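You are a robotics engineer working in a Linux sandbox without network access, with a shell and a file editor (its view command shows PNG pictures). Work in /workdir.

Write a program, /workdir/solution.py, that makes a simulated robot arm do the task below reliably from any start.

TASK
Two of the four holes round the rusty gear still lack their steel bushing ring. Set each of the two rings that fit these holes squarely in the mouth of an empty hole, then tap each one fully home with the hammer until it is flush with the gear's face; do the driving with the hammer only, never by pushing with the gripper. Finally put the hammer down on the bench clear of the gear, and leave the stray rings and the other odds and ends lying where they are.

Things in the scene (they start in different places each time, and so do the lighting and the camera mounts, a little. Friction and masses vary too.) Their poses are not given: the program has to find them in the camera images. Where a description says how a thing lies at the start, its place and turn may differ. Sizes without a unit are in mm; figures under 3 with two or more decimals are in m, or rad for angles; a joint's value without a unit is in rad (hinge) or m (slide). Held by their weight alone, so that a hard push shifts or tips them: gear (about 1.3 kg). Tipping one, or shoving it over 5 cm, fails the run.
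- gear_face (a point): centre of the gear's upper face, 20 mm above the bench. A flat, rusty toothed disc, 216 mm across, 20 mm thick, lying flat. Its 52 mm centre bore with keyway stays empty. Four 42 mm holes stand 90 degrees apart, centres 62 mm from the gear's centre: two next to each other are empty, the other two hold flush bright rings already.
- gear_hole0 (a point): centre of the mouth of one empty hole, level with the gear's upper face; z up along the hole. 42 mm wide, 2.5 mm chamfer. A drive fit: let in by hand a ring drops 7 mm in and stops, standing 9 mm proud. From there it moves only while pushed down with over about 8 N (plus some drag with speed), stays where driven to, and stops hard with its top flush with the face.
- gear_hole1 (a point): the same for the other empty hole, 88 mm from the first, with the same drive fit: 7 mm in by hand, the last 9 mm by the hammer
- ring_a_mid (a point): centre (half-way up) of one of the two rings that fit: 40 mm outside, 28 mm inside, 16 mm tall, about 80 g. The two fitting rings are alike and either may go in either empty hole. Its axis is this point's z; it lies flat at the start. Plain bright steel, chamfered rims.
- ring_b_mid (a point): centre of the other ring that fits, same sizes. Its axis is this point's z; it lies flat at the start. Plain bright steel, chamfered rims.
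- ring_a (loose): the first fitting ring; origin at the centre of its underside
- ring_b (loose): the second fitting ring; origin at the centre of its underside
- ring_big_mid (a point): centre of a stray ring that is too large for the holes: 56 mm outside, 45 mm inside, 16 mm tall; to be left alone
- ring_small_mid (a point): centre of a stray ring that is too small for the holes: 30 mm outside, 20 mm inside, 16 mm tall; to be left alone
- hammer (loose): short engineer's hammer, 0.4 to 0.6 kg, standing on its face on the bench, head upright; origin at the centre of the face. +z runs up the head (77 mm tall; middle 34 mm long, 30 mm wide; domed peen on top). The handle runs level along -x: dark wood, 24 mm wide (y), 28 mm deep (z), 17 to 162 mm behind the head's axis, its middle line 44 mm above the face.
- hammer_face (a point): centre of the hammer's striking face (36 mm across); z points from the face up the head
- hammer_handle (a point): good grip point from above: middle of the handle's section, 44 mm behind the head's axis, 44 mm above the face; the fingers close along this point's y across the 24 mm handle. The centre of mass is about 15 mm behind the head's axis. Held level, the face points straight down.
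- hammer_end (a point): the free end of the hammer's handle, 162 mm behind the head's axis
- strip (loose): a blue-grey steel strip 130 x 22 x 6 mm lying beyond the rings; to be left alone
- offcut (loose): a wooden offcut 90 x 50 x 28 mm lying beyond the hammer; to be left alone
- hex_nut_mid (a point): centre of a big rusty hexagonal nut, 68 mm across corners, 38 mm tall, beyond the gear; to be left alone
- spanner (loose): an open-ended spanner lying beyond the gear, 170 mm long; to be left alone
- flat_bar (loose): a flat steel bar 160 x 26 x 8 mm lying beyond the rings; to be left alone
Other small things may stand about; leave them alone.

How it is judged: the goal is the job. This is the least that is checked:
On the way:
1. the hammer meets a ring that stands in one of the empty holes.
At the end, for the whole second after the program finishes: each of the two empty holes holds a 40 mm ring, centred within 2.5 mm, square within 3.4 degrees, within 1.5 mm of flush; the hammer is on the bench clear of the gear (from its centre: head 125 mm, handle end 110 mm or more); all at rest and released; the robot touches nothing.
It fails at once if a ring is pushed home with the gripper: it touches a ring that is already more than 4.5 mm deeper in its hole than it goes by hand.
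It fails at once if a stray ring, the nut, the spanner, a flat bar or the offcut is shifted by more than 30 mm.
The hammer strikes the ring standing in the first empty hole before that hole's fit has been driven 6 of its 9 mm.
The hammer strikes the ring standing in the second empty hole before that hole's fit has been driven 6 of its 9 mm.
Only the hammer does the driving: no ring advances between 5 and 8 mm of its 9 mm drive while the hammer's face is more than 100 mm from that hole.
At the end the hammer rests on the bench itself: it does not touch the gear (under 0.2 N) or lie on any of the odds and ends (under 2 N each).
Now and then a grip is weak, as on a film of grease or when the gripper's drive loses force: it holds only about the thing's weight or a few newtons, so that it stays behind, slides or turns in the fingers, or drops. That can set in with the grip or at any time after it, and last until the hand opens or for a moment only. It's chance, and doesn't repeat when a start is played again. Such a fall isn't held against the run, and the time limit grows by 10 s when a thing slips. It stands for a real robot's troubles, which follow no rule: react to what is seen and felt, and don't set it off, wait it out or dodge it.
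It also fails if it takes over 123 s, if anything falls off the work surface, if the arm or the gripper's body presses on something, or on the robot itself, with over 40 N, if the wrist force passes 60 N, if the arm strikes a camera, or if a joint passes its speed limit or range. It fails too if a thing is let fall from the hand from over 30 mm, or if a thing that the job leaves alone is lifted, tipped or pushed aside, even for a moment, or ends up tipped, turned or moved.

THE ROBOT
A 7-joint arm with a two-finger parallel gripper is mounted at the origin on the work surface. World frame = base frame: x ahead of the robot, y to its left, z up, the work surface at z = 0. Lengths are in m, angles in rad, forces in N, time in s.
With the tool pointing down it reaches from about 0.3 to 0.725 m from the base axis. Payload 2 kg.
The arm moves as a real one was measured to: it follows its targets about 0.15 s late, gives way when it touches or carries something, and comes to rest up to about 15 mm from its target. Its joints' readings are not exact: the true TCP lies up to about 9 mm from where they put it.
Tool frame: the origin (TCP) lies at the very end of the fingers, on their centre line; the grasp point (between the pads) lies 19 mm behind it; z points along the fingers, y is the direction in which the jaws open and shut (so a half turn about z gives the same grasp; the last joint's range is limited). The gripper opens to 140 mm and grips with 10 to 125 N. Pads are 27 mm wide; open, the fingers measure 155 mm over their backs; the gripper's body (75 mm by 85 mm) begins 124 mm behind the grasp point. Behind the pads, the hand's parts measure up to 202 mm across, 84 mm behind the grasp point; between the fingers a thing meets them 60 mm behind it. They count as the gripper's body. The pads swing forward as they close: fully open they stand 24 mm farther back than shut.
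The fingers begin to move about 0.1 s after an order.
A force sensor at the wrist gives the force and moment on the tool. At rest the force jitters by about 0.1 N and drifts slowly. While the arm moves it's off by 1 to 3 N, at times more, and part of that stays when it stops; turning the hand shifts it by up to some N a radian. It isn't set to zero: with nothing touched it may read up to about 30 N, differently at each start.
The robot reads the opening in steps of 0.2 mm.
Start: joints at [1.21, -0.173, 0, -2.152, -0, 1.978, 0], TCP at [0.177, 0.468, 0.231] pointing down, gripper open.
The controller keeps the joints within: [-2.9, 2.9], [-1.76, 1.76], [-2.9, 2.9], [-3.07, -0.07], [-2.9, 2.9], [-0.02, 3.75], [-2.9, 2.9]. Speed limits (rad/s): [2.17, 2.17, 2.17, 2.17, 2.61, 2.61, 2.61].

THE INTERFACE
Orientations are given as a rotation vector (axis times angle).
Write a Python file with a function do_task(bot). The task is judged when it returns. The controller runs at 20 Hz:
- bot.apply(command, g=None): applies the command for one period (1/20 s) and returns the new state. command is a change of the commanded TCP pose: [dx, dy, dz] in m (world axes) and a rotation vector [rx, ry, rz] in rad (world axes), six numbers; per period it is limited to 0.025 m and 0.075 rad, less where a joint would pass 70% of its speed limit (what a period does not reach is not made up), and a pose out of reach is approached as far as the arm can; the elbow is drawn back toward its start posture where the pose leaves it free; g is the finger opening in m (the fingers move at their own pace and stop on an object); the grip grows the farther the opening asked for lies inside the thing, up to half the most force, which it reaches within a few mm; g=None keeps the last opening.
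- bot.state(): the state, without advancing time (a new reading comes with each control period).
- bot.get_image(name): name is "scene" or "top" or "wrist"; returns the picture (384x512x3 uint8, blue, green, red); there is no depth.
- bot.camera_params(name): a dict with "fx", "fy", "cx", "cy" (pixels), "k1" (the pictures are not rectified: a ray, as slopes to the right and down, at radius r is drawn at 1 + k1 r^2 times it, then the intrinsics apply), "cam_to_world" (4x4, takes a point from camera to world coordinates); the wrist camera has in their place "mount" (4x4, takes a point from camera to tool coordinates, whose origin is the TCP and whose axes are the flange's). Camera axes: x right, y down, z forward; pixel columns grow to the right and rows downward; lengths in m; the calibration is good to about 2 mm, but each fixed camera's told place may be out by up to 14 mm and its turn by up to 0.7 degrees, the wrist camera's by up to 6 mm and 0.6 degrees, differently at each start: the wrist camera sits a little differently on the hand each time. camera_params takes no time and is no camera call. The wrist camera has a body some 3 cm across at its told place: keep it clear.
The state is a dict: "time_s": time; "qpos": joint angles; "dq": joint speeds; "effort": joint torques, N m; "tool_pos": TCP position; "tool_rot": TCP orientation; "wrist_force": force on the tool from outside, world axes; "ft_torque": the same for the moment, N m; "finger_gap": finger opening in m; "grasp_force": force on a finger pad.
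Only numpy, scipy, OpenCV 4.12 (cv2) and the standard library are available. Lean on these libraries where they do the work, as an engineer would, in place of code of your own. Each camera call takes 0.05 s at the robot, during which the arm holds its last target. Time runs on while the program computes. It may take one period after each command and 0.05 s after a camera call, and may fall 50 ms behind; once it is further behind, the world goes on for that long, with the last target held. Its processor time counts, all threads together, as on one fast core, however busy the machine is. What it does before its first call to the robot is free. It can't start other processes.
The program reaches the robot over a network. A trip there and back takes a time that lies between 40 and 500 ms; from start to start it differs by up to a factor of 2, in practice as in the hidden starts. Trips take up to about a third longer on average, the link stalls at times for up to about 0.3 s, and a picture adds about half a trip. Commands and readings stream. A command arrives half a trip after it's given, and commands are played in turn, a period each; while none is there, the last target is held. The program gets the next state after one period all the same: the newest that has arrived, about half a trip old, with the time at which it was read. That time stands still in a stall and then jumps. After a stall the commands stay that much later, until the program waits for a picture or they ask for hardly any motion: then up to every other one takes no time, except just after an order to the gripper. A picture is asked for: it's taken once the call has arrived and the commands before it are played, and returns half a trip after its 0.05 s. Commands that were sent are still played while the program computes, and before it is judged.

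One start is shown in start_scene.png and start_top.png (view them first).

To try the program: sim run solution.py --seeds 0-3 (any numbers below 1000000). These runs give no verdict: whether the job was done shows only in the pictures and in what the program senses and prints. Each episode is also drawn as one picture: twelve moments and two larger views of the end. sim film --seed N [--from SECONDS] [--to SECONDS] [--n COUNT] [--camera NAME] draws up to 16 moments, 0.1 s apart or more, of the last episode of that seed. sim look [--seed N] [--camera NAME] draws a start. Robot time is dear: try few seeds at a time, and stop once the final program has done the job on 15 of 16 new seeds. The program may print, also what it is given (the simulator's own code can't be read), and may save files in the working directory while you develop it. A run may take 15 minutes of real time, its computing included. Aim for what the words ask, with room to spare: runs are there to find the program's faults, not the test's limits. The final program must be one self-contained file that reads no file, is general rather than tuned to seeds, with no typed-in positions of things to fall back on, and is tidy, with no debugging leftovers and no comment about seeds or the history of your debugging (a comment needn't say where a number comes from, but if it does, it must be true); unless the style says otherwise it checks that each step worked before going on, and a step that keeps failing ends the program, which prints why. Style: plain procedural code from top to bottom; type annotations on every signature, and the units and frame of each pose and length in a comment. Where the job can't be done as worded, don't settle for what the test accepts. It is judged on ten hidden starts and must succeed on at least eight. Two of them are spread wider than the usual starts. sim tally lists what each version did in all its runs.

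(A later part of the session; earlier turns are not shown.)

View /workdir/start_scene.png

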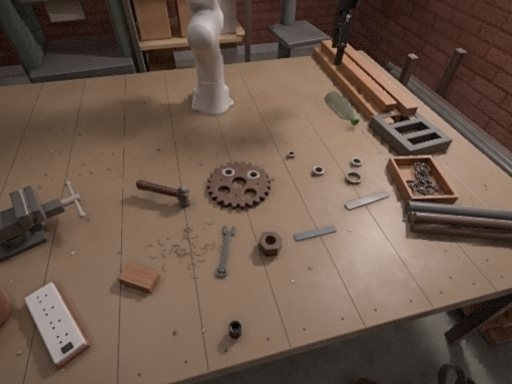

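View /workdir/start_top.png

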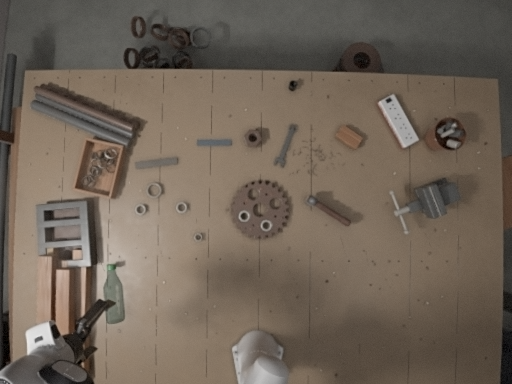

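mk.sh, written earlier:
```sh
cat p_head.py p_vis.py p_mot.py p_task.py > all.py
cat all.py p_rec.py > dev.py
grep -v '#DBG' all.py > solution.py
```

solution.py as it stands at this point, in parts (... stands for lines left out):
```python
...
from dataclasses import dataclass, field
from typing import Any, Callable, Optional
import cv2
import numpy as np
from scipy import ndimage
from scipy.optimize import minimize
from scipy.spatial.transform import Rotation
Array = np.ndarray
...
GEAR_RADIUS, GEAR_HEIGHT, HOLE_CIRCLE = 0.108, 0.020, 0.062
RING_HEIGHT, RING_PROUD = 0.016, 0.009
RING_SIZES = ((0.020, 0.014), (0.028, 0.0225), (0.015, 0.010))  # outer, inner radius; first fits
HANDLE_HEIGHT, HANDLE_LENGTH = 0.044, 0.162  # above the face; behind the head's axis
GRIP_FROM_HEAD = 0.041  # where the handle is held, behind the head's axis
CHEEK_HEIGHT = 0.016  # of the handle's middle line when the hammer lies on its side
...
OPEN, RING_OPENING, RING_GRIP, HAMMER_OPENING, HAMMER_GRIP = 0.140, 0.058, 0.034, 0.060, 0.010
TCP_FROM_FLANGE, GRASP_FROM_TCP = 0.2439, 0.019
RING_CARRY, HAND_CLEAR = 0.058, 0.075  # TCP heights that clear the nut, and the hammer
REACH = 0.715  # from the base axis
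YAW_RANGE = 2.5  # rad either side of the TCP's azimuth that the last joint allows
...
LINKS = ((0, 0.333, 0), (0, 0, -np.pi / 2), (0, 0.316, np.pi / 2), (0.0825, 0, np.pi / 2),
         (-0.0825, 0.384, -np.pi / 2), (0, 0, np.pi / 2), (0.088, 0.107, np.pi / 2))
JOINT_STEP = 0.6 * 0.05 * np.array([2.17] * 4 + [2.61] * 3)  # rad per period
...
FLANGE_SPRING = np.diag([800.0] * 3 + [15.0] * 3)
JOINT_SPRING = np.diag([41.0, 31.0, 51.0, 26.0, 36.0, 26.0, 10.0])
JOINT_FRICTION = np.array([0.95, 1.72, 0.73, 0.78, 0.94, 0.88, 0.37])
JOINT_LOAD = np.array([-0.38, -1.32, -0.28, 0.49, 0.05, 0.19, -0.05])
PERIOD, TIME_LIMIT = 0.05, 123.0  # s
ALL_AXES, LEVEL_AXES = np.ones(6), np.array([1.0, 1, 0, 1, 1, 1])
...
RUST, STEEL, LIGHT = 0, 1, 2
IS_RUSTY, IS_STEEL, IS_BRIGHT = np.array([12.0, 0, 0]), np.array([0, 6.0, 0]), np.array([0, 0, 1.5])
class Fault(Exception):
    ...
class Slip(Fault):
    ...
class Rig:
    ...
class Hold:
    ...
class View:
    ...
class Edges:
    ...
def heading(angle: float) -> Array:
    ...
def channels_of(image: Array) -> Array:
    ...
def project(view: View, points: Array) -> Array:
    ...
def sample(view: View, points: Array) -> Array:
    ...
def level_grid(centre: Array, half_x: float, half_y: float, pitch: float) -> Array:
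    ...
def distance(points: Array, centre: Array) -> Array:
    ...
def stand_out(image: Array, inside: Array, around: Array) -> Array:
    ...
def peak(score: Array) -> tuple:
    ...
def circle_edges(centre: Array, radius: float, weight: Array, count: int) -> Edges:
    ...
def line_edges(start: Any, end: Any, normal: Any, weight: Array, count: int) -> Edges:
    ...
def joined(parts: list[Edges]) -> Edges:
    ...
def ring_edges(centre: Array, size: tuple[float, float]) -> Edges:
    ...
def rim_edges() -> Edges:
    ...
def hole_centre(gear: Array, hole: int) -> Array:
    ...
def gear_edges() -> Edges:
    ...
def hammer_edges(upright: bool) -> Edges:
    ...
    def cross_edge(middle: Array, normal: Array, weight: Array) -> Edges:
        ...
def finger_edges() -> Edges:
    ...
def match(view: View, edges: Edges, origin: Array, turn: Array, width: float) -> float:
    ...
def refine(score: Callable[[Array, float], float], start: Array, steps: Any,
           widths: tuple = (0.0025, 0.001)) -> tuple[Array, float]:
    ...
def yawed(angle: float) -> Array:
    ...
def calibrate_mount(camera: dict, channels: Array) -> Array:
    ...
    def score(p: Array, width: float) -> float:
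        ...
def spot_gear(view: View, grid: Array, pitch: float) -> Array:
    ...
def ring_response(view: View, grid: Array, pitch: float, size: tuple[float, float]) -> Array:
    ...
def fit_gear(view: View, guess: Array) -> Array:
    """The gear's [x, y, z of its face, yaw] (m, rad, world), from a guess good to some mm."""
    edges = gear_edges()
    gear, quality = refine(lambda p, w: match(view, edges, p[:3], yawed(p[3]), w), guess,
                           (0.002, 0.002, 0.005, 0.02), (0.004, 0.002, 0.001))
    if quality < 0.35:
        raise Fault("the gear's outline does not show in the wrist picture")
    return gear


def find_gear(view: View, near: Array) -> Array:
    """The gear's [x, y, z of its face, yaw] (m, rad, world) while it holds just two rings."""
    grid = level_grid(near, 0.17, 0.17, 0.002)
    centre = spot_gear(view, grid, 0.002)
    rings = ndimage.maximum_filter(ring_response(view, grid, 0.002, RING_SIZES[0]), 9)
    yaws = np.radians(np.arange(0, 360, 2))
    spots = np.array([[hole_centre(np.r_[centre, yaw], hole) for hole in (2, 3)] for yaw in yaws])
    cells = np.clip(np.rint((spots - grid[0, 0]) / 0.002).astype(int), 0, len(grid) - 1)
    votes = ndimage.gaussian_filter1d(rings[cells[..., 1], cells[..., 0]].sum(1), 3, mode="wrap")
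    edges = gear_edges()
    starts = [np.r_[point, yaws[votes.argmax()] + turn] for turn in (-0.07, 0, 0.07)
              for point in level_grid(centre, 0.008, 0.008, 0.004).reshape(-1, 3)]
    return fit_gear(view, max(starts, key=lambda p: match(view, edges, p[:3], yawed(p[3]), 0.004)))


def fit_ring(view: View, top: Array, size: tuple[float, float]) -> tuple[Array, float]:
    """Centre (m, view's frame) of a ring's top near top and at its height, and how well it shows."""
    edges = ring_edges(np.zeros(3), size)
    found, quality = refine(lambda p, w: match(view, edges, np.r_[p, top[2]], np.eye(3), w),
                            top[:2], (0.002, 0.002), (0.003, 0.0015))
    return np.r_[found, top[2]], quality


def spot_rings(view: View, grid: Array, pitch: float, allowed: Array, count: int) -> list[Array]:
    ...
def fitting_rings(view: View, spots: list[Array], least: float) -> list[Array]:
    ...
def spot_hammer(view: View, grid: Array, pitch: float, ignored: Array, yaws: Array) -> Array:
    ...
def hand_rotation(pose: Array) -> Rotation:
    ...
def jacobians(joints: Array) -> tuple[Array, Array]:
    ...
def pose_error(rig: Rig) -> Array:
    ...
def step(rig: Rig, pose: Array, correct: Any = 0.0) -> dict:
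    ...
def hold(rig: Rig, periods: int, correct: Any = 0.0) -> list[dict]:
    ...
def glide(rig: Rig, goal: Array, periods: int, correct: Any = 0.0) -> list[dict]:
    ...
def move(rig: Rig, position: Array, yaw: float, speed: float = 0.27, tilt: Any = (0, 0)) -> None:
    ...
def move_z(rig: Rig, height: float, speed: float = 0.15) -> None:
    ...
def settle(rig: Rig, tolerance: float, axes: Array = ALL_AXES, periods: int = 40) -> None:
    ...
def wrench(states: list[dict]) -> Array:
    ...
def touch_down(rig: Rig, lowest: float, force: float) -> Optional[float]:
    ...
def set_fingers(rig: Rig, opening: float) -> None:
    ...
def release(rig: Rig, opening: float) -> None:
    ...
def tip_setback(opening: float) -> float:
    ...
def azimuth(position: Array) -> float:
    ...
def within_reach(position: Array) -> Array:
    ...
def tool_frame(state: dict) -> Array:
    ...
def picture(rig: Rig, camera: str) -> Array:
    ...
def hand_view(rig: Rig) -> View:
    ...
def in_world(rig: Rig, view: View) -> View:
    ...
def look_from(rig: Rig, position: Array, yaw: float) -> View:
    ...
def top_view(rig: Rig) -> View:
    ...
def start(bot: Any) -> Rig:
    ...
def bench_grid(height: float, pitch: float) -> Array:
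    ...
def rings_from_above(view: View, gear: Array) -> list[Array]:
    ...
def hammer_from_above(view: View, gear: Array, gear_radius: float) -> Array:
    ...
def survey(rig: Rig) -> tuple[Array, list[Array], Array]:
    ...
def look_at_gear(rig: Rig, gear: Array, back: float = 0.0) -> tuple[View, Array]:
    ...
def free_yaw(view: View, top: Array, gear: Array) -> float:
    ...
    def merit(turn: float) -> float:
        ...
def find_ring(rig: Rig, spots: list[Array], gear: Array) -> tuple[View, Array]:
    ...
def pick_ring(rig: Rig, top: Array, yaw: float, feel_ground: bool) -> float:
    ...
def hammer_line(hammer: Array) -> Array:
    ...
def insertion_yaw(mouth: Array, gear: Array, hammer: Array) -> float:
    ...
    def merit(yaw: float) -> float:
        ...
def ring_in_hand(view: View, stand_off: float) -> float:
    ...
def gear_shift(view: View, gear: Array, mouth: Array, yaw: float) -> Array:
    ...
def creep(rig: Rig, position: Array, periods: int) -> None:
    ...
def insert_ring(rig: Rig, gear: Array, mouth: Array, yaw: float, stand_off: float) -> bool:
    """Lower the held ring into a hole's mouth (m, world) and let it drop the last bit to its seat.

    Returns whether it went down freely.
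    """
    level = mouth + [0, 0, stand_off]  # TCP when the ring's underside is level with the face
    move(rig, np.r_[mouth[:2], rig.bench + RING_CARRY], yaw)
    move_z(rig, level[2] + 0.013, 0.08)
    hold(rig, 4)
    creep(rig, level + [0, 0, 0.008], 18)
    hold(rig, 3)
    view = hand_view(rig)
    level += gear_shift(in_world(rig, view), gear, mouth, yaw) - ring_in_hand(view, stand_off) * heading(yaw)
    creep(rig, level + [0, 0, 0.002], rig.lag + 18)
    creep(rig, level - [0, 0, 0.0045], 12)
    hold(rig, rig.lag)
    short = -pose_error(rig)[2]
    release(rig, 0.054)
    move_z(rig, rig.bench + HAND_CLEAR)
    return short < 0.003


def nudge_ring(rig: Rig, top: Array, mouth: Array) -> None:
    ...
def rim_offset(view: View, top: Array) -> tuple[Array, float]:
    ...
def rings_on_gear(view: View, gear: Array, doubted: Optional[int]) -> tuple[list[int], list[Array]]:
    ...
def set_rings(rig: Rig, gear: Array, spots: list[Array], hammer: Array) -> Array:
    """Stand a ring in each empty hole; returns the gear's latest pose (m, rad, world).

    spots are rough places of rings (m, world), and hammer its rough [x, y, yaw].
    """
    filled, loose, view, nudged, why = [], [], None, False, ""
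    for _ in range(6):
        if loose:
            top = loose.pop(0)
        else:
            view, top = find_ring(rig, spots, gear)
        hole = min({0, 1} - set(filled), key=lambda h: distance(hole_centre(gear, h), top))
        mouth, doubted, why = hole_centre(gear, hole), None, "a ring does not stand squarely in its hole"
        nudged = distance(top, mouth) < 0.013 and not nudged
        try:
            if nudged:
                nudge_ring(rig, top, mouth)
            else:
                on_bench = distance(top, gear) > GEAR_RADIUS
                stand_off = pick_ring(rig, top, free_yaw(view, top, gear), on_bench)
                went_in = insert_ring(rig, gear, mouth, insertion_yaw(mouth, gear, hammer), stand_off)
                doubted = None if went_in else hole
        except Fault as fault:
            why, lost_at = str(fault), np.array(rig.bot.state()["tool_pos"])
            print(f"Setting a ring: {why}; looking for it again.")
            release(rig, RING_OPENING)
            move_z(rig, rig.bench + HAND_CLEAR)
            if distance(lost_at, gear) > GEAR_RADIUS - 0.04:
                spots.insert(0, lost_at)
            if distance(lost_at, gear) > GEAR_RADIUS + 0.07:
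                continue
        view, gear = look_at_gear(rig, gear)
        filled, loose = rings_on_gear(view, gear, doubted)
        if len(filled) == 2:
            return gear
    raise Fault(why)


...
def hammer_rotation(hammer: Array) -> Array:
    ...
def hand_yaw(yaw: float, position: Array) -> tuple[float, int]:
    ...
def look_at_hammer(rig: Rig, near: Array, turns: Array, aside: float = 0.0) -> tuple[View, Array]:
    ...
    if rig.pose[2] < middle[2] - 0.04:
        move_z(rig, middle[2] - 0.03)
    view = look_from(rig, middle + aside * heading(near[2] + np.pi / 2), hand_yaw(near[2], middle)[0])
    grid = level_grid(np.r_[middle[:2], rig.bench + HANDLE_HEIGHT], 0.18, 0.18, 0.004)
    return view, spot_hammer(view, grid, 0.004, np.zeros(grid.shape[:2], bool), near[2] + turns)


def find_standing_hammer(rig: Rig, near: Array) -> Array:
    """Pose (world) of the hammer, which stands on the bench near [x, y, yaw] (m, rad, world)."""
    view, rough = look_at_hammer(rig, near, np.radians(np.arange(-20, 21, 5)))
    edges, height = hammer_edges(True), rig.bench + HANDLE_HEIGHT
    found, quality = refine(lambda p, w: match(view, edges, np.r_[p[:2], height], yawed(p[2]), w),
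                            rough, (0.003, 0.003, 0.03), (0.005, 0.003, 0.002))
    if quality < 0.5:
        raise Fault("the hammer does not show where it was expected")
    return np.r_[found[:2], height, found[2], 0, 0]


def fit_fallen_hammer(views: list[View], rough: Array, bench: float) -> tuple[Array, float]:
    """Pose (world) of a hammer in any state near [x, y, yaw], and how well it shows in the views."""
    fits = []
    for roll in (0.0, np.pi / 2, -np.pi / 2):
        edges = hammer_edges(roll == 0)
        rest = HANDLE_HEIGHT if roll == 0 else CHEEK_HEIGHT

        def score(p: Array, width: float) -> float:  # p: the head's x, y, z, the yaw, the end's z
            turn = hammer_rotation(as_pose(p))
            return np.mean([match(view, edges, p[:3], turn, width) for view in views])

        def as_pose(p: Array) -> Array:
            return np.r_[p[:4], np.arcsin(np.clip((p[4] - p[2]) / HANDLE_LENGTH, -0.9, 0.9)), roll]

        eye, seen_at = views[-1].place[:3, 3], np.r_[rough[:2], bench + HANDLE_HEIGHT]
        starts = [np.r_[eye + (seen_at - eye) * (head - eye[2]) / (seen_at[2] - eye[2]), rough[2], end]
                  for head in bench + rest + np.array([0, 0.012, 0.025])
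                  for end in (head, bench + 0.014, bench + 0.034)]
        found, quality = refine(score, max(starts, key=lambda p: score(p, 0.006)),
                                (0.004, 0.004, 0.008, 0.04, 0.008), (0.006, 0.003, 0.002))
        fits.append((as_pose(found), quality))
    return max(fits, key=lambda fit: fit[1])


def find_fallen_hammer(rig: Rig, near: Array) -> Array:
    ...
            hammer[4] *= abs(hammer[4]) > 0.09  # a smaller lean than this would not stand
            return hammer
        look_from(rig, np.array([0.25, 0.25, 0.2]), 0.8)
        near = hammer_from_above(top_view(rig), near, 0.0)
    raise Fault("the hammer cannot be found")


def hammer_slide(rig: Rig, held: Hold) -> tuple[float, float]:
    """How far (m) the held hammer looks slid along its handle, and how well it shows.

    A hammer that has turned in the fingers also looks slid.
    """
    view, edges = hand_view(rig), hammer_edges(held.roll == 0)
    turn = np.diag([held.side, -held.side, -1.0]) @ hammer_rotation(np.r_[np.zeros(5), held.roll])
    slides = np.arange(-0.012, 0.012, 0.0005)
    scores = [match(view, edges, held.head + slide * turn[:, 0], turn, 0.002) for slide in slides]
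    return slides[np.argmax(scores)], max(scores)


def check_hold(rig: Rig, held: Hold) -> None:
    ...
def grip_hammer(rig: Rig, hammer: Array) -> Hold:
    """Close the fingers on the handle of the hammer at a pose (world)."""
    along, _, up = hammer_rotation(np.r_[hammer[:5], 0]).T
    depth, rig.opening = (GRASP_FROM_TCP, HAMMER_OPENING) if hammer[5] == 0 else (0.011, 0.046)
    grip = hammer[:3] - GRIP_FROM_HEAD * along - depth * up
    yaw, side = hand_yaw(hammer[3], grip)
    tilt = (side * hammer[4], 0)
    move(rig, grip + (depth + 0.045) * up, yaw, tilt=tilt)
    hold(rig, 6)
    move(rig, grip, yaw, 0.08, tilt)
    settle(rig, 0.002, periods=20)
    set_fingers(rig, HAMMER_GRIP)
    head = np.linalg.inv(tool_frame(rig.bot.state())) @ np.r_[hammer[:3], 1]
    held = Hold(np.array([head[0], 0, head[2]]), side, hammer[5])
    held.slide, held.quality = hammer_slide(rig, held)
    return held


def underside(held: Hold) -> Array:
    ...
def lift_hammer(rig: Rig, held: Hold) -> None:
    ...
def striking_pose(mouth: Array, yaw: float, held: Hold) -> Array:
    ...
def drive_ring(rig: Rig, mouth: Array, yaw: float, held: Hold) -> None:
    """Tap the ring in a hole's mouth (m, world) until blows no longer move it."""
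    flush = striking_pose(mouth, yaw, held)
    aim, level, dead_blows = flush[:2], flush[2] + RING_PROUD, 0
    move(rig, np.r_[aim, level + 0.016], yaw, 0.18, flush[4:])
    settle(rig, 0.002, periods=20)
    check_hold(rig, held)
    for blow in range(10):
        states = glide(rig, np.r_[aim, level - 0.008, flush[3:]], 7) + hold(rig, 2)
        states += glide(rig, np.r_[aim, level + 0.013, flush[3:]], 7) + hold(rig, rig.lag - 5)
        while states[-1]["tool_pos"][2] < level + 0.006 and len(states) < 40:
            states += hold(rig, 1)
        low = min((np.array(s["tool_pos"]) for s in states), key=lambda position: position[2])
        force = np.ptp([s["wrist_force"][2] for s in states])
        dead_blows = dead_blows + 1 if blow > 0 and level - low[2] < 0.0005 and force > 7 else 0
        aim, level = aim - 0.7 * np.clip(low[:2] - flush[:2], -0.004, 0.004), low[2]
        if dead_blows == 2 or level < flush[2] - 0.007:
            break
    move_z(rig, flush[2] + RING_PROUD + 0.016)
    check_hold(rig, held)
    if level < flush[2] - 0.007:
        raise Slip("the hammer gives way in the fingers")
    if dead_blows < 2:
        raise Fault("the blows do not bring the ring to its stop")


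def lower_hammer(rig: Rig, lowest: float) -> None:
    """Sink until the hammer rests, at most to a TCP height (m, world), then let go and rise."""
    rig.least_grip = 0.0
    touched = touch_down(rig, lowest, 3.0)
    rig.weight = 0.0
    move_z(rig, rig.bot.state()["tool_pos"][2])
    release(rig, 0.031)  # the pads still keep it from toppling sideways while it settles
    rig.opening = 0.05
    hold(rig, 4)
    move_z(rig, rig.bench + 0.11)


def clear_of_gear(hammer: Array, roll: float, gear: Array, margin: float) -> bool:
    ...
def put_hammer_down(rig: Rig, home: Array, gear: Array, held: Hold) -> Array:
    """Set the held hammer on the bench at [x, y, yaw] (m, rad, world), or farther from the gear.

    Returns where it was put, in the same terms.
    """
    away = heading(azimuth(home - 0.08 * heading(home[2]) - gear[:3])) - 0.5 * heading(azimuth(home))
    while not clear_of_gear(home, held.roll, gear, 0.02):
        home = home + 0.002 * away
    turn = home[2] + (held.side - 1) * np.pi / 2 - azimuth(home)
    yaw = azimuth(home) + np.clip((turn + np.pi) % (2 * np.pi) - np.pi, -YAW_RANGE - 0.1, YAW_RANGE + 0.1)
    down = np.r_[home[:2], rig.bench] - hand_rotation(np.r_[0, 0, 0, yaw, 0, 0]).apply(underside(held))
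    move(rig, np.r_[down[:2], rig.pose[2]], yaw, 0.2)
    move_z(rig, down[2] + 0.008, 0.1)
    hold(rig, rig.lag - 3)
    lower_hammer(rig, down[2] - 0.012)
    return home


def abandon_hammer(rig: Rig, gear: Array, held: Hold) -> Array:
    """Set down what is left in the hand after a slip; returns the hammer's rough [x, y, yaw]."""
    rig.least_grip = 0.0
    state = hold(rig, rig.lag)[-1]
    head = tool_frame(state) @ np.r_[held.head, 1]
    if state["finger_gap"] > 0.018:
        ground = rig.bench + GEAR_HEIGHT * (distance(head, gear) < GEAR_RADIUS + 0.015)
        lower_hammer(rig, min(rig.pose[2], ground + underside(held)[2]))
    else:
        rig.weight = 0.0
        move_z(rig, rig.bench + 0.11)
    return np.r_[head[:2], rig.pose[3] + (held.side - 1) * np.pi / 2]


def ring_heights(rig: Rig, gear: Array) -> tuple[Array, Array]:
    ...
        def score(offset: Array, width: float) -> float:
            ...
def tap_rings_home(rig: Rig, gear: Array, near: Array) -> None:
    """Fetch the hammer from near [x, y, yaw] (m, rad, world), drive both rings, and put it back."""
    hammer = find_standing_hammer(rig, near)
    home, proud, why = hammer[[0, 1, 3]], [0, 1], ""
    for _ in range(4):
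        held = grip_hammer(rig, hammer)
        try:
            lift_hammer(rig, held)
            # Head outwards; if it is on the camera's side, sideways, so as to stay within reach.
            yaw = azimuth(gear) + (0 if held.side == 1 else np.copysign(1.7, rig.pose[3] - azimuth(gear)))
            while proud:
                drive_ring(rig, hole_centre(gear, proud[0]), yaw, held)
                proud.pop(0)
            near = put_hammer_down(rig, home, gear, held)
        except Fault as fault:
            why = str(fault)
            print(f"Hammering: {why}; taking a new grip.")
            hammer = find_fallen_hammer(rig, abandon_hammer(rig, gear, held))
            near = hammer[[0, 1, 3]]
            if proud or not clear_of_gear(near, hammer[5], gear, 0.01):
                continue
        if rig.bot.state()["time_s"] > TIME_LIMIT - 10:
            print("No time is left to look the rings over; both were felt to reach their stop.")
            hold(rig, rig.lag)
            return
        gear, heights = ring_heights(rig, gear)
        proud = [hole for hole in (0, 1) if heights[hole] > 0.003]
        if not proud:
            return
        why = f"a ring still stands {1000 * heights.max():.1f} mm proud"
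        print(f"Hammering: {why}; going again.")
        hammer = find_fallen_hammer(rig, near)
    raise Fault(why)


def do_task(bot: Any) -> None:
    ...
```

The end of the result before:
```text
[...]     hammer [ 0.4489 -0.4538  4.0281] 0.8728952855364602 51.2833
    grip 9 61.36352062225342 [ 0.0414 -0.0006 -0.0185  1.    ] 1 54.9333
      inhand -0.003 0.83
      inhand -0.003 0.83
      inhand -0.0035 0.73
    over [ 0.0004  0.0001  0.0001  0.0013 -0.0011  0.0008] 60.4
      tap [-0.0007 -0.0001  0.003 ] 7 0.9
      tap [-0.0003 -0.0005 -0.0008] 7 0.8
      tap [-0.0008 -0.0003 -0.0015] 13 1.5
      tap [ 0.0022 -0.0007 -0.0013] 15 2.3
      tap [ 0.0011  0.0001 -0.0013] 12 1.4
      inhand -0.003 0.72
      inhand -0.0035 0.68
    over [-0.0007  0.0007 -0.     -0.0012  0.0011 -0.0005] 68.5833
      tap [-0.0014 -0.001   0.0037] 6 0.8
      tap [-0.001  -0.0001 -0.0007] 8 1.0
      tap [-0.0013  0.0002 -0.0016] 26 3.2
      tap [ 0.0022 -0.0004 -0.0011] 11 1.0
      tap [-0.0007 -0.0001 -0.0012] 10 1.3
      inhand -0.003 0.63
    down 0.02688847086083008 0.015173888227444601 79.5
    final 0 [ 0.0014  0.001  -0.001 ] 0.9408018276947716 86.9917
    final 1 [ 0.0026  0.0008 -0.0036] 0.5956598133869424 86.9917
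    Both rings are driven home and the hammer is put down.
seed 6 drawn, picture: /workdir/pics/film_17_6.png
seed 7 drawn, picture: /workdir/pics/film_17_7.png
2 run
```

```bash
cd /workdir; python - <<'E'
s=open('p_vis.py').read()
s=s.replace('''from a guess good to some mm."""
    edges = gear_edges()
    gear, quality = refine(lambda p, w: match(view, edges, p[:3], yawed(p[3]), w), guess,
                           (0.002, 0.002, 0.005, 0.02), (0.004, 0.002, 0.001))
''','''from a guess good to a cm."""
    edges = gear_edges()

    def score(pose: Array, width: float) -> float:
        return match(view, edges, pose[:3], yawed(pose[3]), width)

    starts = [np.r_[point, guess[3] + turn] for turn in (-0.07, 0, 0.07)
              for point in level_grid(guess[:3], 0.008, 0.008, 0.004).reshape(-1, 3)]
    gear, quality = refine(score, max(starts, key=lambda pose: score(pose, 0.004)),
                           (0.002, 0.002, 0.005, 0.02), (0.004, 0.002, 0.001))
''')
a=s.index("    edges = gear_edges()\n    starts = [np.r_[point, yaws");b=s.index("def fit_ring")
s=s[:a]+"    return fit_gear(view, np.r_[centre, yaws[votes.argmax()]])\n\n\n"+s[b:]
open('p_vis.py','w').write(s)
s=open('p_task.py').read()
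s=s.replace('''def find_standing_hammer(rig: Rig, near: Array) -> Array:
    """Pose (world) of the hammer, which stands on the bench near [x, y, yaw] (m, rad, world)."""''','''def find_standing_hammer(rig: Rig, near: Array) -> Array:
    """Pose (world) of the hammer, which should stand on the bench near [x, y, yaw] (m, rad, world)."""''')
s=s.replace('''        raise Fault("the hammer does not show where it was expected")
''','''        return find_fallen_hammer(rig, rough)
''')
a=s.index('def find_standing_hammer');b=s.index('def fit_fallen_hammer');c=s.index('def hammer_slide')
s=s[:a]+s[b:c]+s[a:b]+s[c:]
s=s.replace('''def lower_hammer(rig: Rig, lowest: float) -> None:
    """Sink until the hammer rests, at most to a TCP height (m, world), then let go and rise."""''','''def lower_hammer(rig: Rig, lowest: float) -> bool:
    """Sink until the hammer rests, at most to a TCP height (m, world), then let go and rise.

    Returns whether it was felt to touch down.
    """''')
s=s.replace('''    hold(rig, 4)
    move_z(rig, rig.bench + 0.11)
''','''    hold(rig, 4)
    move_z(rig, rig.bench + 0.11)
    return touched is not None
''')
s=s.replace('''    lower_hammer(rig, down[2] - 0.012)
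''','''    if not lower_hammer(rig, down[2] - 0.012):
        raise Fault("the hammer was not felt to reach the bench")
''').replace('if state["finger_gap"] > 0.018:','if 0.018 < state["finger_gap"] < 0.04:')
s=s.replace('''        if not proud:
            return
''','''        print(f"The camera puts the rings {np.round(1000 * heights, 1)} mm above the gear's face.")
        if not proud:
            return
''')
s=s.replace('''        raise Fault("the blows do not bring the ring to its stop")
''','''        raise Fault("the blows do not bring the ring to its stop")
    print(f"A ring is at its stop after {blow + 1} blows, the hammer {1000 * (level - flush[2]):+.1f} mm "
          "from where flush was expected.")
''')
s=s.replace('''            if nudged:
''','''            if nudged:
                print("A ring may hang on the rim of its hole; centring it.")
''')
s=s.replace('''    held = Hold(''','''    if hammer[5] != 0:
        print("The hammer lies on its side and cannot be stood up; its cheek will have to do.")
    held = Hold(''')
open('p_task.py','w').write(s)
E
sh mk.sh; cat solution.py | sed -n '375,$p'; awk 'length>110{print FILENAME": "FNR": "length}' solution.py
```

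```text
    out_of_reach = np.abs(distance(grid, np.zeros(2)) - 0.5) > 0.24
    patch, best = level_grid(np.zeros(3), 0.125, 0.125, pitch), (-np.inf, np.zeros(3))
    for yaw in yaws:
        along, across = patch @ heading(yaw) - 0.072, np.abs(patch @ heading(yaw + np.pi / 2))
        handle = (along < -0.017) & (along > -HANDLE_LENGTH) & (across < 0.013)
        head = (np.abs(along) < 0.017) & (across < 0.016)
        around = (along < 0.045) & (along > -0.19) & (across < 0.05) & ~handle & ~head
        score = 8 * stand_out(wood, handle, around) + stand_out(steel, head, handle | around)
        score -= 2 * cv2.filter2D(clutter, -1, np.float32(around / around.sum())) + out_of_reach
        if score.max() > best[0]:
            best = score.max(), np.r_[(grid[peak(score)] + 0.072 * heading(yaw))[:2], yaw]
    return best[1]


# ---------------------------------------------------------------- motion

def hand_rotation(pose: Array) -> Rotation:
    """Tool orientation (world) of a hand pose."""
    return Rotation.from_euler("ZYX", [pose[3], pose[4], np.pi + pose[5]])


def jacobians(joints: Array) -> tuple[Array, Array]:
    """6x7 Jacobians (world) of the flange and of the TCP at joint angles (rad)."""
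    frame, frames = np.eye(4), []
    for (a, d, alpha), angle in zip(LINKS, joints):
        c, s, ca, sa = np.cos(angle), np.sin(angle), np.cos(alpha), np.sin(alpha)
        frame = frame @ np.array([[c, -s, 0, a], [s * ca, c * ca, -sa, -d * sa],
                                  [s * sa, c * sa, ca, d * ca], [0, 0, 0, 1]])
        frames.append(frame)
    axes, origins = np.array(frames)[:, :3, 2], np.array(frames)[:, :3, 3]
    flange, tcp = (np.hstack([np.cross(axes, origins[-1] + out * axes[-1] - origins), axes]).T
                   for out in (0, TCP_FROM_FLANGE))
    return flange, tcp


def pose_error(rig: Rig) -> Array:
    """Wanted less measured TCP pose (m and rotation vector in rad, world)."""
    state = rig.bot.state()
    turn = hand_rotation(rig.pose) * Rotation.from_rotvec(state["tool_rot"]).inv()
    return np.r_[rig.pose[:3] - state["tool_pos"], turn.as_rotvec()]


def step(rig: Rig, pose: Array, correct: Any = 0.0) -> dict:
    """Ask for a hand pose for one period, leading the target by what friction and load will cost.

    correct picks the axes whose measured error is fed back; as the readings come late, these
    must be axes along which the wanted pose has stood still for rig.lag periods.
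    """
    before = rig.bot.state()
    joints = np.array(before["qpos"])
    flange, tcp = jacobians(joints)
    inverse, rotation = np.linalg.pinv(tcp), hand_rotation(pose)
    usable = before["time_s"] > rig.read_at and np.linalg.norm(tcp[:3] @ before["dq"]) < 0.04
    error, rig.read_at = np.clip(pose_error(rig), -0.02, 0.02) * correct * usable, before["time_s"]
    travel = np.r_[pose[:3] - rig.pose[:3], (rotation * hand_rotation(rig.pose).inv()).as_rotvec()]
    elbow_return = -0.04 * joints[2] * (np.eye(7) - inverse @ tcp)[:, 2]
    rig.sliding = np.clip(rig.sliding + (inverse @ (travel + 0.15 * error) + elbow_return) / 0.0015, -1, 1)
    rig.trim = rig.trim * np.exp(-np.linalg.norm(travel[:2]) / 0.15)
    rig.trim = np.clip(rig.trim + PERIOD * error * np.repeat([0.8, 0.4], 3), -0.015, 0.015)
    lift = np.array([0, 0, rig.weight])
    carried = np.r_[lift, np.cross(rotation.apply([rig.weight_arm, 0, 0]), lift)]
    torque = JOINT_LOAD + 0.9 * JOINT_FRICTION * rig.sliding + tcp.T @ carried
    lead = rig.trim + tcp @ np.linalg.solve(flange.T @ FLANGE_SPRING @ flange + JOINT_SPRING, torque)
    command = np.r_[pose[:3] + lead[:3] - rig.sent_pos,
                    (Rotation.from_rotvec(lead[3:]) * rotation * rig.sent_rot.inv()).as_rotvec()]
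    command /= max(1, np.linalg.norm(command[:3]) / 0.024, np.linalg.norm(command[3:]) / 0.072,
                   np.abs(inverse @ command / JOINT_STEP).max())
    rig.pose, rig.sent_pos = np.array(pose), rig.sent_pos + command[:3]
    rig.sent_rot = Rotation.from_rotvec(command[3:]) * rig.sent_rot
    state = rig.bot.apply(command, rig.opening)
    if max(before["grasp_force"], state["grasp_force"]) < rig.least_grip:
        raise Slip(f"the grip fell to {state['grasp_force']:.0f} N")
    return state


def hold(rig: Rig, periods: int, correct: Any = 0.0) -> list[dict]:
    """Keep the wanted pose; returns the states that came in."""
    return [step(rig, rig.pose, correct) for _ in range(periods)]


def glide(rig: Rig, goal: Array, periods: int, correct: Any = 0.0) -> list[dict]:
    """Go straight to a hand pose, easing in and out; returns the states that came in."""
    start = rig.pose
    return [step(rig, start + (goal - start) * u * u * (3 - 2 * u), correct)
            for u in np.linspace(0, 1, periods + 1)[1:]]


def move(rig: Rig, position: Array, yaw: float, speed: float = 0.27, tilt: Any = (0, 0)) -> None:
    """Take the TCP to a position (m, world), yaw and pitch and roll (rad) at a mean speed (m/s)."""
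    goal = np.r_[position, yaw, tilt]
    way = goal - rig.pose
    time = max(np.linalg.norm(way[:3]) / speed, abs(way[3]) / 0.85, np.linalg.norm(way[4:]) / 0.6)
    glide(rig, goal, int(time / PERIOD) + 7)


def move_z(rig: Rig, height: float, speed: float = 0.15) -> None:
    """Take the TCP straight up or down to a height (m, world) at a mean speed (m/s)."""
    move(rig, np.r_[rig.pose[:2], height], rig.pose[3], speed, rig.pose[4:])


def settle(rig: Rig, tolerance: float, axes: Array = ALL_AXES, periods: int = 40) -> None:
    """Wait for the arm, then trim its error along the given axes to under a tolerance (m)."""
    hold(rig, rig.lag)
    good = 0
    for _ in range(periods):
        good = good + 1 if np.linalg.norm((pose_error(rig) * axes)[:3]) < tolerance else 0
        if good == 3:
            return
        step(rig, rig.pose, axes)


def wrench(states: list[dict]) -> Array:
    """Mean force and moment (N, N m, world) in some states."""
    return np.mean([np.r_[s["wrist_force"], s["ft_torque"]] for s in states], axis=0)


def touch_down(rig: Rig, lowest: float, force: float) -> Optional[float]:
    """Sink slowly from rest until pushed back by a force (N); the TCP's height then (m, world).

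    None if nothing was met down to the lowest height (m, world).
    """
    free, pushed, waited = wrench(hold(rig, 3, LEVEL_AXES))[2], 0, 0
    while waited < rig.lag:
        pose = rig.pose.copy()
        pose[2] = max(pose[2] - 0.018 * PERIOD, lowest)
        waited += pose[2] == lowest
        state = step(rig, pose, LEVEL_AXES)
        pushed = pushed + 1 if state["wrist_force"][2] - free > force else 0
        if pushed == 2:
            return state["tool_pos"][2]
    return None


def set_fingers(rig: Rig, opening: float) -> None:
    """Order a finger opening (m) and wait until the fingers have reached it or press on a thing."""
    closing, rig.opening = opening < rig.opening, opening
    for _ in range(rig.lag + 25):
        state = step(rig, rig.pose)
        if state["grasp_force"] > 5 if closing else state["finger_gap"] > opening - 0.001:
            break
    hold(rig, 2)


def release(rig: Rig, opening: float) -> None:
    """Let go of the thing in the hand by opening the fingers (m)."""
    rig.least_grip = rig.weight = 0.0
    set_fingers(rig, opening)


def tip_setback(opening: float) -> float:
    """How far (m) the fingertips stand behind the TCP at an opening (m)."""
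    return 0.0999 - np.sqrt(0.01 - (opening / 2 - 0.005) ** 2)


def azimuth(position: Array) -> float:
    """Bearing (rad) of a position (m, world) from the base axis."""
    return float(np.arctan2(position[1], position[0]))


def within_reach(position: Array) -> Array:
    """The position (m, world), drawn in or out as far as the arm needs."""
    radius = np.hypot(*position[:2])
    return np.r_[position[:2] * np.clip(radius, 0.31, REACH) / radius, position[2]]


def tool_frame(state: dict) -> Array:
    """4x4, tool to world."""
    frame = np.eye(4)
    frame[:3, :3], frame[:3, 3] = Rotation.from_rotvec(state["tool_rot"]).as_matrix(), state["tool_pos"]
    return frame


def picture(rig: Rig, camera: str) -> Array:
    """The channels of a new picture; the time it takes keeps the link's delay up to date."""
    asked = rig.bot.state()["time_s"]
    image = rig.bot.get_image(camera)
    rig.trips.append((rig.bot.state()["time_s"] - asked - PERIOD) / 1.5)
    rig.lag = round((np.clip(np.median(rig.trips), 0.15, 0.55) + 0.26) / PERIOD)
    return channels_of(image)


def hand_view(rig: Rig) -> View:
    """A wrist picture, for looking at things in the tool frame."""
    return View(picture(rig, "wrist"), rig.wrist, rig.wrist["mount"])


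def in_world(rig: Rig, view: View) -> View:
    """The wrist picture just taken at rest, for looking at things in the world."""
    return View(view.channels, view.camera, tool_frame(rig.bot.state()) @ rig.wrist["mount"])


def look_from(rig: Rig, position: Array, yaw: float) -> View:
    """A wrist picture (world) with the hand open and the TCP at position (m, world), yaw (rad)."""
    rig.opening = OPEN
    move(rig, within_reach(position), yaw)
    hold(rig, 9)
    return in_world(rig, hand_view(rig))


def top_view(rig: Rig) -> View:
    """A picture (world) from the overhead camera."""
    camera = rig.bot.camera_params("top")
    return View(picture(rig, "top"), camera, np.array(camera["cam_to_world"]))


# ---------------------------------------------------------------- survey

def start(bot: Any) -> Rig:
    """The record of a robot that stands at its start."""
    state = bot.state()
    rotation = Rotation.from_rotvec(state["tool_rot"])
    pose = np.r_[state["tool_pos"], azimuth(rotation.apply([1, 0, 0])), 0, 0]
    return Rig(bot, dict(bot.camera_params("wrist")), pose, pose[:3], rotation)


def bench_grid(height: float, pitch: float) -> Array:
    """A level grid (m, world) over the bench in front of the robot."""
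    return level_grid(np.array([0.5, 0, height]), 0.36, 0.78, pitch)


def rings_from_above(view: View, gear: Array) -> list[Array]:
    """Where (m, world) the overhead picture shows fitting rings off the gear, likeliest first."""
    grid = bench_grid(RING_HEIGHT, 0.003)
    allowed = (distance(grid, np.zeros(2)) < REACH + 0.04) & (distance(grid, gear) > GEAR_RADIUS + 0.008)
    return fitting_rings(view, spot_rings(view, grid, 0.003, allowed, 8), 0.12)


def hammer_from_above(view: View, gear: Array, gear_radius: float) -> Array:
    """Rough [x, y, yaw] (m, rad, world) of the hammer, outside a radius (m) round the gear."""
    grid = bench_grid(HANDLE_HEIGHT, 0.005)
    yaws = np.radians(np.arange(0, 360, 12))
    return spot_hammer(view, grid, 0.005, distance(grid, gear) < gear_radius, yaws)


def survey(rig: Rig) -> tuple[Array, list[Array], Array]:
    """Measure the wrist camera's mount and find the things.

    Returns the gear ([x, y, z of its face, yaw]), rough ring places and the hammer's rough
    [x, y, yaw], all in m and rad, world.
    """
    first, above = hand_view(rig), top_view(rig)
    near = spot_gear(above, bench_grid(GEAR_HEIGHT, 0.003), 0.003)
    rings, hammer = rings_from_above(above, near), hammer_from_above(above, near, GEAR_RADIUS + 0.006)
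    view = look_from(rig, near + [0, 0, 0.05], azimuth(near))
    rig.wrist["mount"] = calibrate_mount(rig.wrist, (first.channels + view.channels) / 2)
    gear = find_gear(in_world(rig, view), near)
    rig.bench = gear[2] - GEAR_HEIGHT
    shift = np.r_[(gear[:3] - near)[:2], 0]
    return gear, [ring + shift for ring in rings], hammer + shift


def look_at_gear(rig: Rig, gear: Array, back: float = 0.0) -> tuple[View, Array]:
    """A wrist picture from back (m) short of the gear, and the gear's pose (m, rad, world) anew."""
    yaw = azimuth(gear)
    view = look_from(rig, within_reach(gear[:3] + [0, 0, 0.05]) - back * heading(yaw), yaw)
    return view, fit_gear(view, gear)


# ---------------------------------------------------------------- rings

def free_yaw(view: View, top: Array, gear: Array) -> float:
    """The yaw (rad) at which the fingers go round a ring (its top, m, world) with the most room."""
    grid = level_grid(top - [0, 0, 0.004], 0.07, 0.07, 0.002)
    seen = sample(view, grid)
    seen -= np.median(seen.reshape(-1, 3), axis=0)
    taken = np.abs(seen[..., STEEL]) > 0.11
    if distance(top, gear) > GEAR_RADIUS:
        taken |= (seen[..., RUST] > 0.05) | (distance(grid, gear) < GEAR_RADIUS)
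    taken = ndimage.binary_opening(taken, np.ones((2, 2))) & (distance(grid, top) > 0.028)
    room = ndimage.distance_transform_edt(~taken) * 0.002 if taken.any() else np.ones(taken.shape)

    def merit(turn: float) -> float:
        along, across = (np.abs((grid - top) @ heading(azimuth(top) + turn + a)) for a in (0, np.pi / 2))
        under = room[(along < 0.014) & (np.abs(across - RING_OPENING / 2 - 0.004) < 0.0045)]
        return min(under.min(), 0.014) - 0.02 * np.mean(under < 0.004) - 0.002 * abs(turn)

    return azimuth(top) + max(np.radians(np.arange(-90, 91, 10)), key=merit)


def find_ring(rig: Rig, spots: list[Array], gear: Array) -> tuple[View, Array]:
    """Look at the spots (m, world) in turn, using them up, for a fitting ring on the bench.

    When they run out the overhead camera is asked for more. Returns the wrist picture and the
    centre of the ring's top (m, world).
    """
    for fresh_spots in (False, True):
        if fresh_spots:
            look_from(rig, np.array([0.25, -0.2, 0.2]), -0.7)
            spots += rings_from_above(top_view(rig), gear)[:3]
        while spots:
            spot = spots.pop(0)
            view = look_from(rig, np.r_[spot[:2], rig.bench + 0.09], azimuth(spot))
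            grid = level_grid(np.r_[spot[:2], rig.bench + RING_HEIGHT], 0.1, 0.1, 0.002)
            off_gear = distance(grid, gear) > GEAR_RADIUS
            rings = fitting_rings(view, spot_rings(view, grid, 0.002, off_gear, 4), 0.5)
            rings.sort(key=lambda ring: distance(ring, spot))
            if rings:
                spots[:] = rings[1:] + [s for s in spots if all(distance(s, r) > 0.025 for r in rings)]
                if distance(rings[0], spot) < 0.035:
                    return view, rings[0]
                spots.insert(0, rings[0])
    raise Fault("no fitting ring can be seen lying on the bench")


def pick_ring(rig: Rig, top: Array, yaw: float, feel_ground: bool) -> float:
    """Grip a ring (its top, m, world) by its upper part and lift it.

    Returns how far (m) its underside stands out beyond the TCP.
    """
    rig.opening = RING_OPENING
    ground = top[2] - RING_HEIGHT
    move(rig, np.r_[top[:2], max(top[2] + 0.015, rig.pose[2] - 0.06)], yaw)
    settle(rig, 0.0025, LEVEL_AXES)
    if feel_ground:
        move_z(rig, ground + 0.006, 0.07)
        hold(rig, rig.lag // 2, LEVEL_AXES)
        touched = touch_down(rig, ground - 0.025, 3.5)
        if touched is None or touched > ground + 0.005:
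            move_z(rig, top[2] + 0.04)
            raise Fault("the fingers did not come down to the bench beside the ring")
< truncated lines 321-466 >
...int(f"Setting a ring: {why}; looking for it again.")
            release(rig, RING_OPENING)
            move_z(rig, rig.bench + HAND_CLEAR)
            if distance(lost_at, gear) > GEAR_RADIUS - 0.04:
                spots.insert(0, lost_at)
            if distance(lost_at, gear) > GEAR_RADIUS + 0.07:
                continue
        view, gear = look_at_gear(rig, gear)
        filled, loose = rings_on_gear(view, gear, doubted)
        if len(filled) == 2:
            return gear
    raise Fault(why)


# ---------------------------------------------------------------- hammer

def hammer_rotation(hammer: Array) -> Array:
    """3x3 turn of a hammer pose.

    That is [x, y, z, yaw, pitch, roll] (m, rad): where the handle's middle line meets the head's
    axis, and the turn away from standing with the head towards x.
    """
    return Rotation.from_euler("ZYX", hammer[3:]).as_matrix()


def hand_yaw(yaw: float, position: Array) -> tuple[float, int]:
    """Hand yaw (rad) for a hammer's yaw at a position (m, world), and the head's side on tool x."""
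    turn = (yaw - azimuth(position) + np.pi) % (2 * np.pi) - np.pi
    if abs(turn) < YAW_RANGE:
        return azimuth(position) + turn, 1
    return azimuth(position) + turn - np.sign(turn) * np.pi, -1


def look_at_hammer(rig: Rig, near: Array, turns: Array, aside: float = 0.0) -> tuple[View, Array]:
    """Look from aside (m) of a hammer near [x, y, yaw], trying it at some turns (rad) from that.

    Returns the wrist picture and a better [x, y, yaw] (m, rad, world).
    """
    middle = np.r_[near[:2], rig.bench + 0.14] - 0.05 * heading(near[2])
    if rig.pose[2] < middle[2] - 0.04:
        move_z(rig, middle[2] - 0.03)
    view = look_from(rig, middle + aside * heading(near[2] + np.pi / 2), hand_yaw(near[2], middle)[0])
    grid = level_grid(np.r_[middle[:2], rig.bench + HANDLE_HEIGHT], 0.18, 0.18, 0.004)
    return view, spot_hammer(view, grid, 0.004, np.zeros(grid.shape[:2], bool), near[2] + turns)


def fit_fallen_hammer(views: list[View], rough: Array, bench: float) -> tuple[Array, float]:
    """Pose (world) of a hammer in any state near [x, y, yaw], and how well it shows in the views."""
    fits = []
    for roll in (0.0, np.pi / 2, -np.pi / 2):
        edges = hammer_edges(roll == 0)
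        rest = HANDLE_HEIGHT if roll == 0 else CHEEK_HEIGHT

        def score(p: Array, width: float) -> float:  # p: the head's x, y, z, the yaw, the end's z
            turn = hammer_rotation(as_pose(p))
            return np.mean([match(view, edges, p[:3], turn, width) for view in views])

        def as_pose(p: Array) -> Array:
            return np.r_[p[:4], np.arcsin(np.clip((p[4] - p[2]) / HANDLE_LENGTH, -0.9, 0.9)), roll]

        eye, seen_at = views[-1].place[:3, 3], np.r_[rough[:2], bench + HANDLE_HEIGHT]
        starts = [np.r_[eye + (seen_at - eye) * (head - eye[2]) / (seen_at[2] - eye[2]), rough[2], end]
                  for head in bench + rest + np.array([0, 0.012, 0.025])
                  for end in (head, bench + 0.014, bench + 0.034)]
        found, quality = refine(score, max(starts, key=lambda p: score(p, 0.006)),
                                (0.004, 0.004, 0.008, 0.04, 0.008), (0.006, 0.003, 0.002))
        fits.append((as_pose(found), quality))
    return max(fits, key=lambda fit: fit[1])


def find_fallen_hammer(rig: Rig, near: Array) -> Array:
    """Pose (world) of the hammer, which was let go near [x, y, yaw] (m, rad, world)."""
    for _ in range(2):
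        first, near = look_at_hammer(rig, near, np.radians(np.arange(-90, 91, 10)), 0.035)
        second, near = look_at_hammer(rig, near, np.radians(np.arange(-12, 13, 4)), -0.045)
        hammer, quality = fit_fallen_hammer([first, second], near, rig.bench)
        if quality > 0.42:
            hammer[4] *= abs(hammer[4]) > 0.09  # a smaller lean than this would not stand
            return hammer
        look_from(rig, np.array([0.25, 0.25, 0.2]), 0.8)
        near = hammer_from_above(top_view(rig), near, 0.0)
    raise Fault("the hammer cannot be found")


def find_standing_hammer(rig: Rig, near: Array) -> Array:
    """Pose (world) of the hammer, which should stand on the bench near [x, y, yaw] (m, rad, world)."""
    view, rough = look_at_hammer(rig, near, np.radians(np.arange(-20, 21, 5)))
    edges, height = hammer_edges(True), rig.bench + HANDLE_HEIGHT
    found, quality = refine(lambda p, w: match(view, edges, np.r_[p[:2], height], yawed(p[2]), w),
                            rough, (0.003, 0.003, 0.03), (0.005, 0.003, 0.002))
    if quality < 0.5:
        return find_fallen_hammer(rig, rough)
    return np.r_[found[:2], height, found[2], 0, 0]


def hammer_slide(rig: Rig, held: Hold) -> tuple[float, float]:
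    """How far (m) the held hammer looks slid along its handle, and how well it shows.

    A hammer that has turned in the fingers also looks slid.
    """
    view, edges = hand_view(rig), hammer_edges(held.roll == 0)
    turn = np.diag([held.side, -held.side, -1.0]) @ hammer_rotation(np.r_[np.zeros(5), held.roll])
    slides = np.arange(-0.012, 0.012, 0.0005)
    scores = [match(view, edges, held.head + slide * turn[:, 0], turn, 0.002) for slide in slides]
    return slides[np.argmax(scores)], max(scores)


def check_hold(rig: Rig, held: Hold) -> None:
    """Raise Slip unless the hammer looks in the hand as it did when it was gripped."""
    slide, quality = hammer_slide(rig, held)
    if abs(slide - held.slide) > 0.0032 or quality < 0.65 * held.quality:
        raise Slip("the hammer has shifted in the fingers")


def grip_hammer(rig: Rig, hammer: Array) -> Hold:
    """Close the fingers on the handle of the hammer at a pose (world)."""
    along, _, up = hammer_rotation(np.r_[hammer[:5], 0]).T
    depth, rig.opening = (GRASP_FROM_TCP, HAMMER_OPENING) if hammer[5] == 0 else (0.011, 0.046)
    grip = hammer[:3] - GRIP_FROM_HEAD * along - depth * up
    yaw, side = hand_yaw(hammer[3], grip)
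    tilt = (side * hammer[4], 0)
    move(rig, grip + (depth + 0.045) * up, yaw, tilt=tilt)
    hold(rig, 6)
    move(rig, grip, yaw, 0.08, tilt)
    settle(rig, 0.002, periods=20)
    set_fingers(rig, HAMMER_GRIP)
    head = np.linalg.inv(tool_frame(rig.bot.state())) @ np.r_[hammer[:3], 1]
    if hammer[5] != 0:
        print("The hammer lies on its side and cannot be stood up; its cheek will have to do.")
    held = Hold(np.array([head[0], 0, head[2]]), side, hammer[5])
    held.slide, held.quality = hammer_slide(rig, held)
    return held


def underside(held: Hold) -> Array:
    """Middle (m, tool frame) of the held hammer's face, or of its cheek if it is on its side."""
    return held.head + [0, 0, HANDLE_HEIGHT if held.roll == 0 else CHEEK_HEIGHT]


def lift_hammer(rig: Rig, held: Hold) -> None:
    """Lift the gripped hammer, level, to where it clears the standing rings."""
    rig.weight, rig.weight_arm, rig.least_grip = 5.0, held.side * (GRIP_FROM_HEAD - 0.015), 30.0
    height = rig.bench + GEAR_HEIGHT + RING_PROUD + 0.018 + underside(held)[2]
    move(rig, np.r_[rig.pose[:2], max(height, rig.pose[2] + 0.015)], rig.pose[3], 0.07)
    check_hold(rig, held)


def striking_pose(mouth: Array, yaw: float, held: Hold) -> Array:
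    """The hand pose at a yaw (rad) in which the hammer rests on a flush ring at mouth (m, world).

    A hammer on its side strikes with its cheek, tipped so that its face's rim and the fingers
    stay off the gear.
    """
    point, angles = underside(held), np.array([yaw, 0, 0])
    if held.roll != 0:
        peen = held.side * np.sign(held.roll)  # which way along tool y the peen lies
        point = point + [0.003 * held.side, 0.008 * peen, 0.001]
        angles[1:] = 0.08 * held.side, 0.14 * peen
    return np.r_[mouth - hand_rotation(np.r_[mouth, angles]).apply(point), angles]


def drive_ring(rig: Rig, mouth: Array, yaw: float, held: Hold) -> None:
    """Tap the ring in a hole's mouth (m, world) until blows no longer move it."""
    flush = striking_pose(mouth, yaw, held)
    aim, level, dead_blows = flush[:2], flush[2] + RING_PROUD, 0
    move(rig, np.r_[aim, level + 0.016], yaw, 0.18, flush[4:])
    settle(rig, 0.002, periods=20)
    check_hold(rig, held)
    for blow in range(10):
        states = glide(rig, np.r_[aim, level - 0.008, flush[3:]], 7) + hold(rig, 2)
        states += glide(rig, np.r_[aim, level + 0.013, flush[3:]], 7) + hold(rig, rig.lag - 5)
        while states[-1]["tool_pos"][2] < level + 0.006 and len(states) < 40:
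            states += hold(rig, 1)
        low = min((np.array(s["tool_pos"]) for s in states), key=lambda position: position[2])
        force = np.ptp([s["wrist_force"][2] for s in states])
        dead_blows = dead_blows + 1 if blow > 0 and level - low[2] < 0.0005 and force > 7 else 0
        aim, level = aim - 0.7 * np.clip(low[:2] - flush[:2], -0.004, 0.004), low[2]
        if dead_blows == 2 or level < flush[2] - 0.007:
            break
    move_z(rig, flush[2] + RING_PROUD + 0.016)
    check_hold(rig, held)
    if level < flush[2] - 0.007:
        raise Slip("the hammer gives way in the fingers")
    if dead_blows < 2:
        raise Fault("the blows do not bring the ring to its stop")
    print(f"A ring is at its stop after {blow + 1} blows, the hammer {1000 * (level - flush[2]):+.1f} mm "
          "from where flush was expected.")


def lower_hammer(rig: Rig, lowest: float) -> bool:
    """Sink until the hammer rests, at most to a TCP height (m, world), then let go and rise.

    Returns whether it was felt to touch down.
    """
    rig.least_grip = 0.0
    touched = touch_down(rig, lowest, 3.0)
    rig.weight = 0.0
    move_z(rig, rig.bot.state()["tool_pos"][2])
    release(rig, 0.031)  # the pads still keep it from toppling sideways while it settles
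    rig.opening = 0.05
    hold(rig, 4)
    move_z(rig, rig.bench + 0.11)
    return touched is not None


def clear_of_gear(hammer: Array, roll: float, gear: Array, margin: float) -> bool:
    """Whether a hammer at [x, y, yaw] and roll (m, rad, world) is a margin (m) off the gear."""
    spread = 0.018 if roll == 0 else HANDLE_HEIGHT
    return distance(hammer_line(hammer), gear).min() > GEAR_RADIUS + spread + margin


def put_hammer_down(rig: Rig, home: Array, gear: Array, held: Hold) -> Array:
    """Set the held hammer on the bench at [x, y, yaw] (m, rad, world), or farther from the gear.

    Returns where it was put, in the same terms.
    """
    away = heading(azimuth(home - 0.08 * heading(home[2]) - gear[:3])) - 0.5 * heading(azimuth(home))
    while not clear_of_gear(home, held.roll, gear, 0.02):
        home = home + 0.002 * away
    turn = home[2] + (held.side - 1) * np.pi / 2 - azimuth(home)
    yaw = azimuth(home) + np.clip((turn + np.pi) % (2 * np.pi) - np.pi, -YAW_RANGE - 0.1, YAW_RANGE + 0.1)
    down = np.r_[home[:2], rig.bench] - hand_rotation(np.r_[0, 0, 0, yaw, 0, 0]).apply(underside(held))
    move(rig, np.r_[down[:2], rig.pose[2]], yaw, 0.2)
    move_z(rig, down[2] + 0.008, 0.1)
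    hold(rig, rig.lag - 3)
    if not lower_hammer(rig, down[2] - 0.012):
        raise Fault("the hammer was not felt to reach the bench")
    return home


def abandon_hammer(rig: Rig, gear: Array, held: Hold) -> Array:
    """Set down what is left in the hand after a slip; returns the hammer's rough [x, y, yaw]."""
    rig.least_grip = 0.0
    state = hold(rig, rig.lag)[-1]
    head = tool_frame(state) @ np.r_[held.head, 1]
    if 0.018 < state["finger_gap"] < 0.04:
        ground = rig.bench + GEAR_HEIGHT * (distance(head, gear) < GEAR_RADIUS + 0.015)
        lower_hammer(rig, min(rig.pose[2], ground + underside(held)[2]))
    else:
        rig.weight = 0.0
        move_z(rig, rig.bench + 0.11)
    return np.r_[head[:2], rig.pose[3] + (held.side - 1) * np.pi / 2]


def ring_heights(rig: Rig, gear: Array) -> tuple[Array, Array]:
    """The gear's pose (m, rad, world) and how proud (m) the rings in holes 0 and 1 stand."""
    move(rig, np.r_[gear[:2] - 0.08 * heading(azimuth(gear))[:2], rig.pose[2]], azimuth(gear))
    looks, edges, heights = [look_at_gear(rig, gear, back) for back in (0.08, -0.01)], rim_edges(), []
    for hole in (0, 1):
        def score(offset: Array, width: float) -> float:
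            return np.mean([match(view, edges, hole_centre(seen, hole) + offset, np.eye(3), width)
                            for view, seen in looks])

        starts = [np.array([0, 0, z]) for z in np.arange(0, 0.011, 0.002)]
        offset, quality = refine(score, max(starts, key=lambda p: score(p, 0.0015)),
                                 (0.001, 0.001, 0.002), (0.0015, 0.001))
        if quality < 0.45:
            raise Fault("a ring is no longer in its hole")
        heights.append(offset[2])
    return looks[-1][1], np.array(heights)


def tap_rings_home(rig: Rig, gear: Array, near: Array) -> None:
    """Fetch the hammer from near [x, y, yaw] (m, rad, world), drive both rings, and put it back."""
    hammer = find_standing_hammer(rig, near)
    home, proud, why = hammer[[0, 1, 3]], [0, 1], ""
    for _ in range(4):
        held = grip_hammer(rig, hammer)
        try:
            lift_hammer(rig, held)
            # Head outwards; if it is on the camera's side, sideways, so as to stay within reach.
            yaw = azimuth(gear) + (0 if held.side == 1 else np.copysign(1.7, rig.pose[3] - azimuth(gear)))
            while proud:
                drive_ring(rig, hole_centre(gear, proud[0]), yaw, held)
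                proud.pop(0)
            near = put_hammer_down(rig, home, gear, held)
        except Fault as fault:
            why = str(fault)
            print(f"Hammering: {why}; taking a new grip.")
            hammer = find_fallen_hammer(rig, abandon_hammer(rig, gear, held))
            near = hammer[[0, 1, 3]]
            if proud or not clear_of_gear(near, hammer[5], gear, 0.01):
                continue
        if rig.bot.state()["time_s"] > TIME_LIMIT - 10:
            print("No time is left to look the rings over; both were felt to reach their stop.")
            hold(rig, rig.lag)
            return
        gear, heights = ring_heights(rig, gear)
        proud = [hole for hole in (0, 1) if heights[hole] > 0.003]
        print(f"The camera puts the rings {np.round(1000 * heights, 1)} mm above the gear's face.")
        if not proud:
            return
        why = f"a ring still stands {1000 * heights.max():.1f} mm proud"
        print(f"Hammering: {why}; going again.")
        hammer = find_fallen_hammer(rig, near)
    raise Fault(why)


def do_task(bot: Any) -> None:
    """Set both rings, tap them home and put the hammer down; prints why if it has to give up."""
    rig = start(bot)
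    try:
        gear, ring_spots, hammer_spot = survey(rig)
        gear = set_rings(rig, gear, ring_spots, hammer_spot)
        tap_rings_home(rig, gear, hammer_spot)
        print("Both rings are driven home and the hammer is put down.")
    except Fault as fault:
        print(f"Giving up: {fault}.")
solution.py: 809: 111
```

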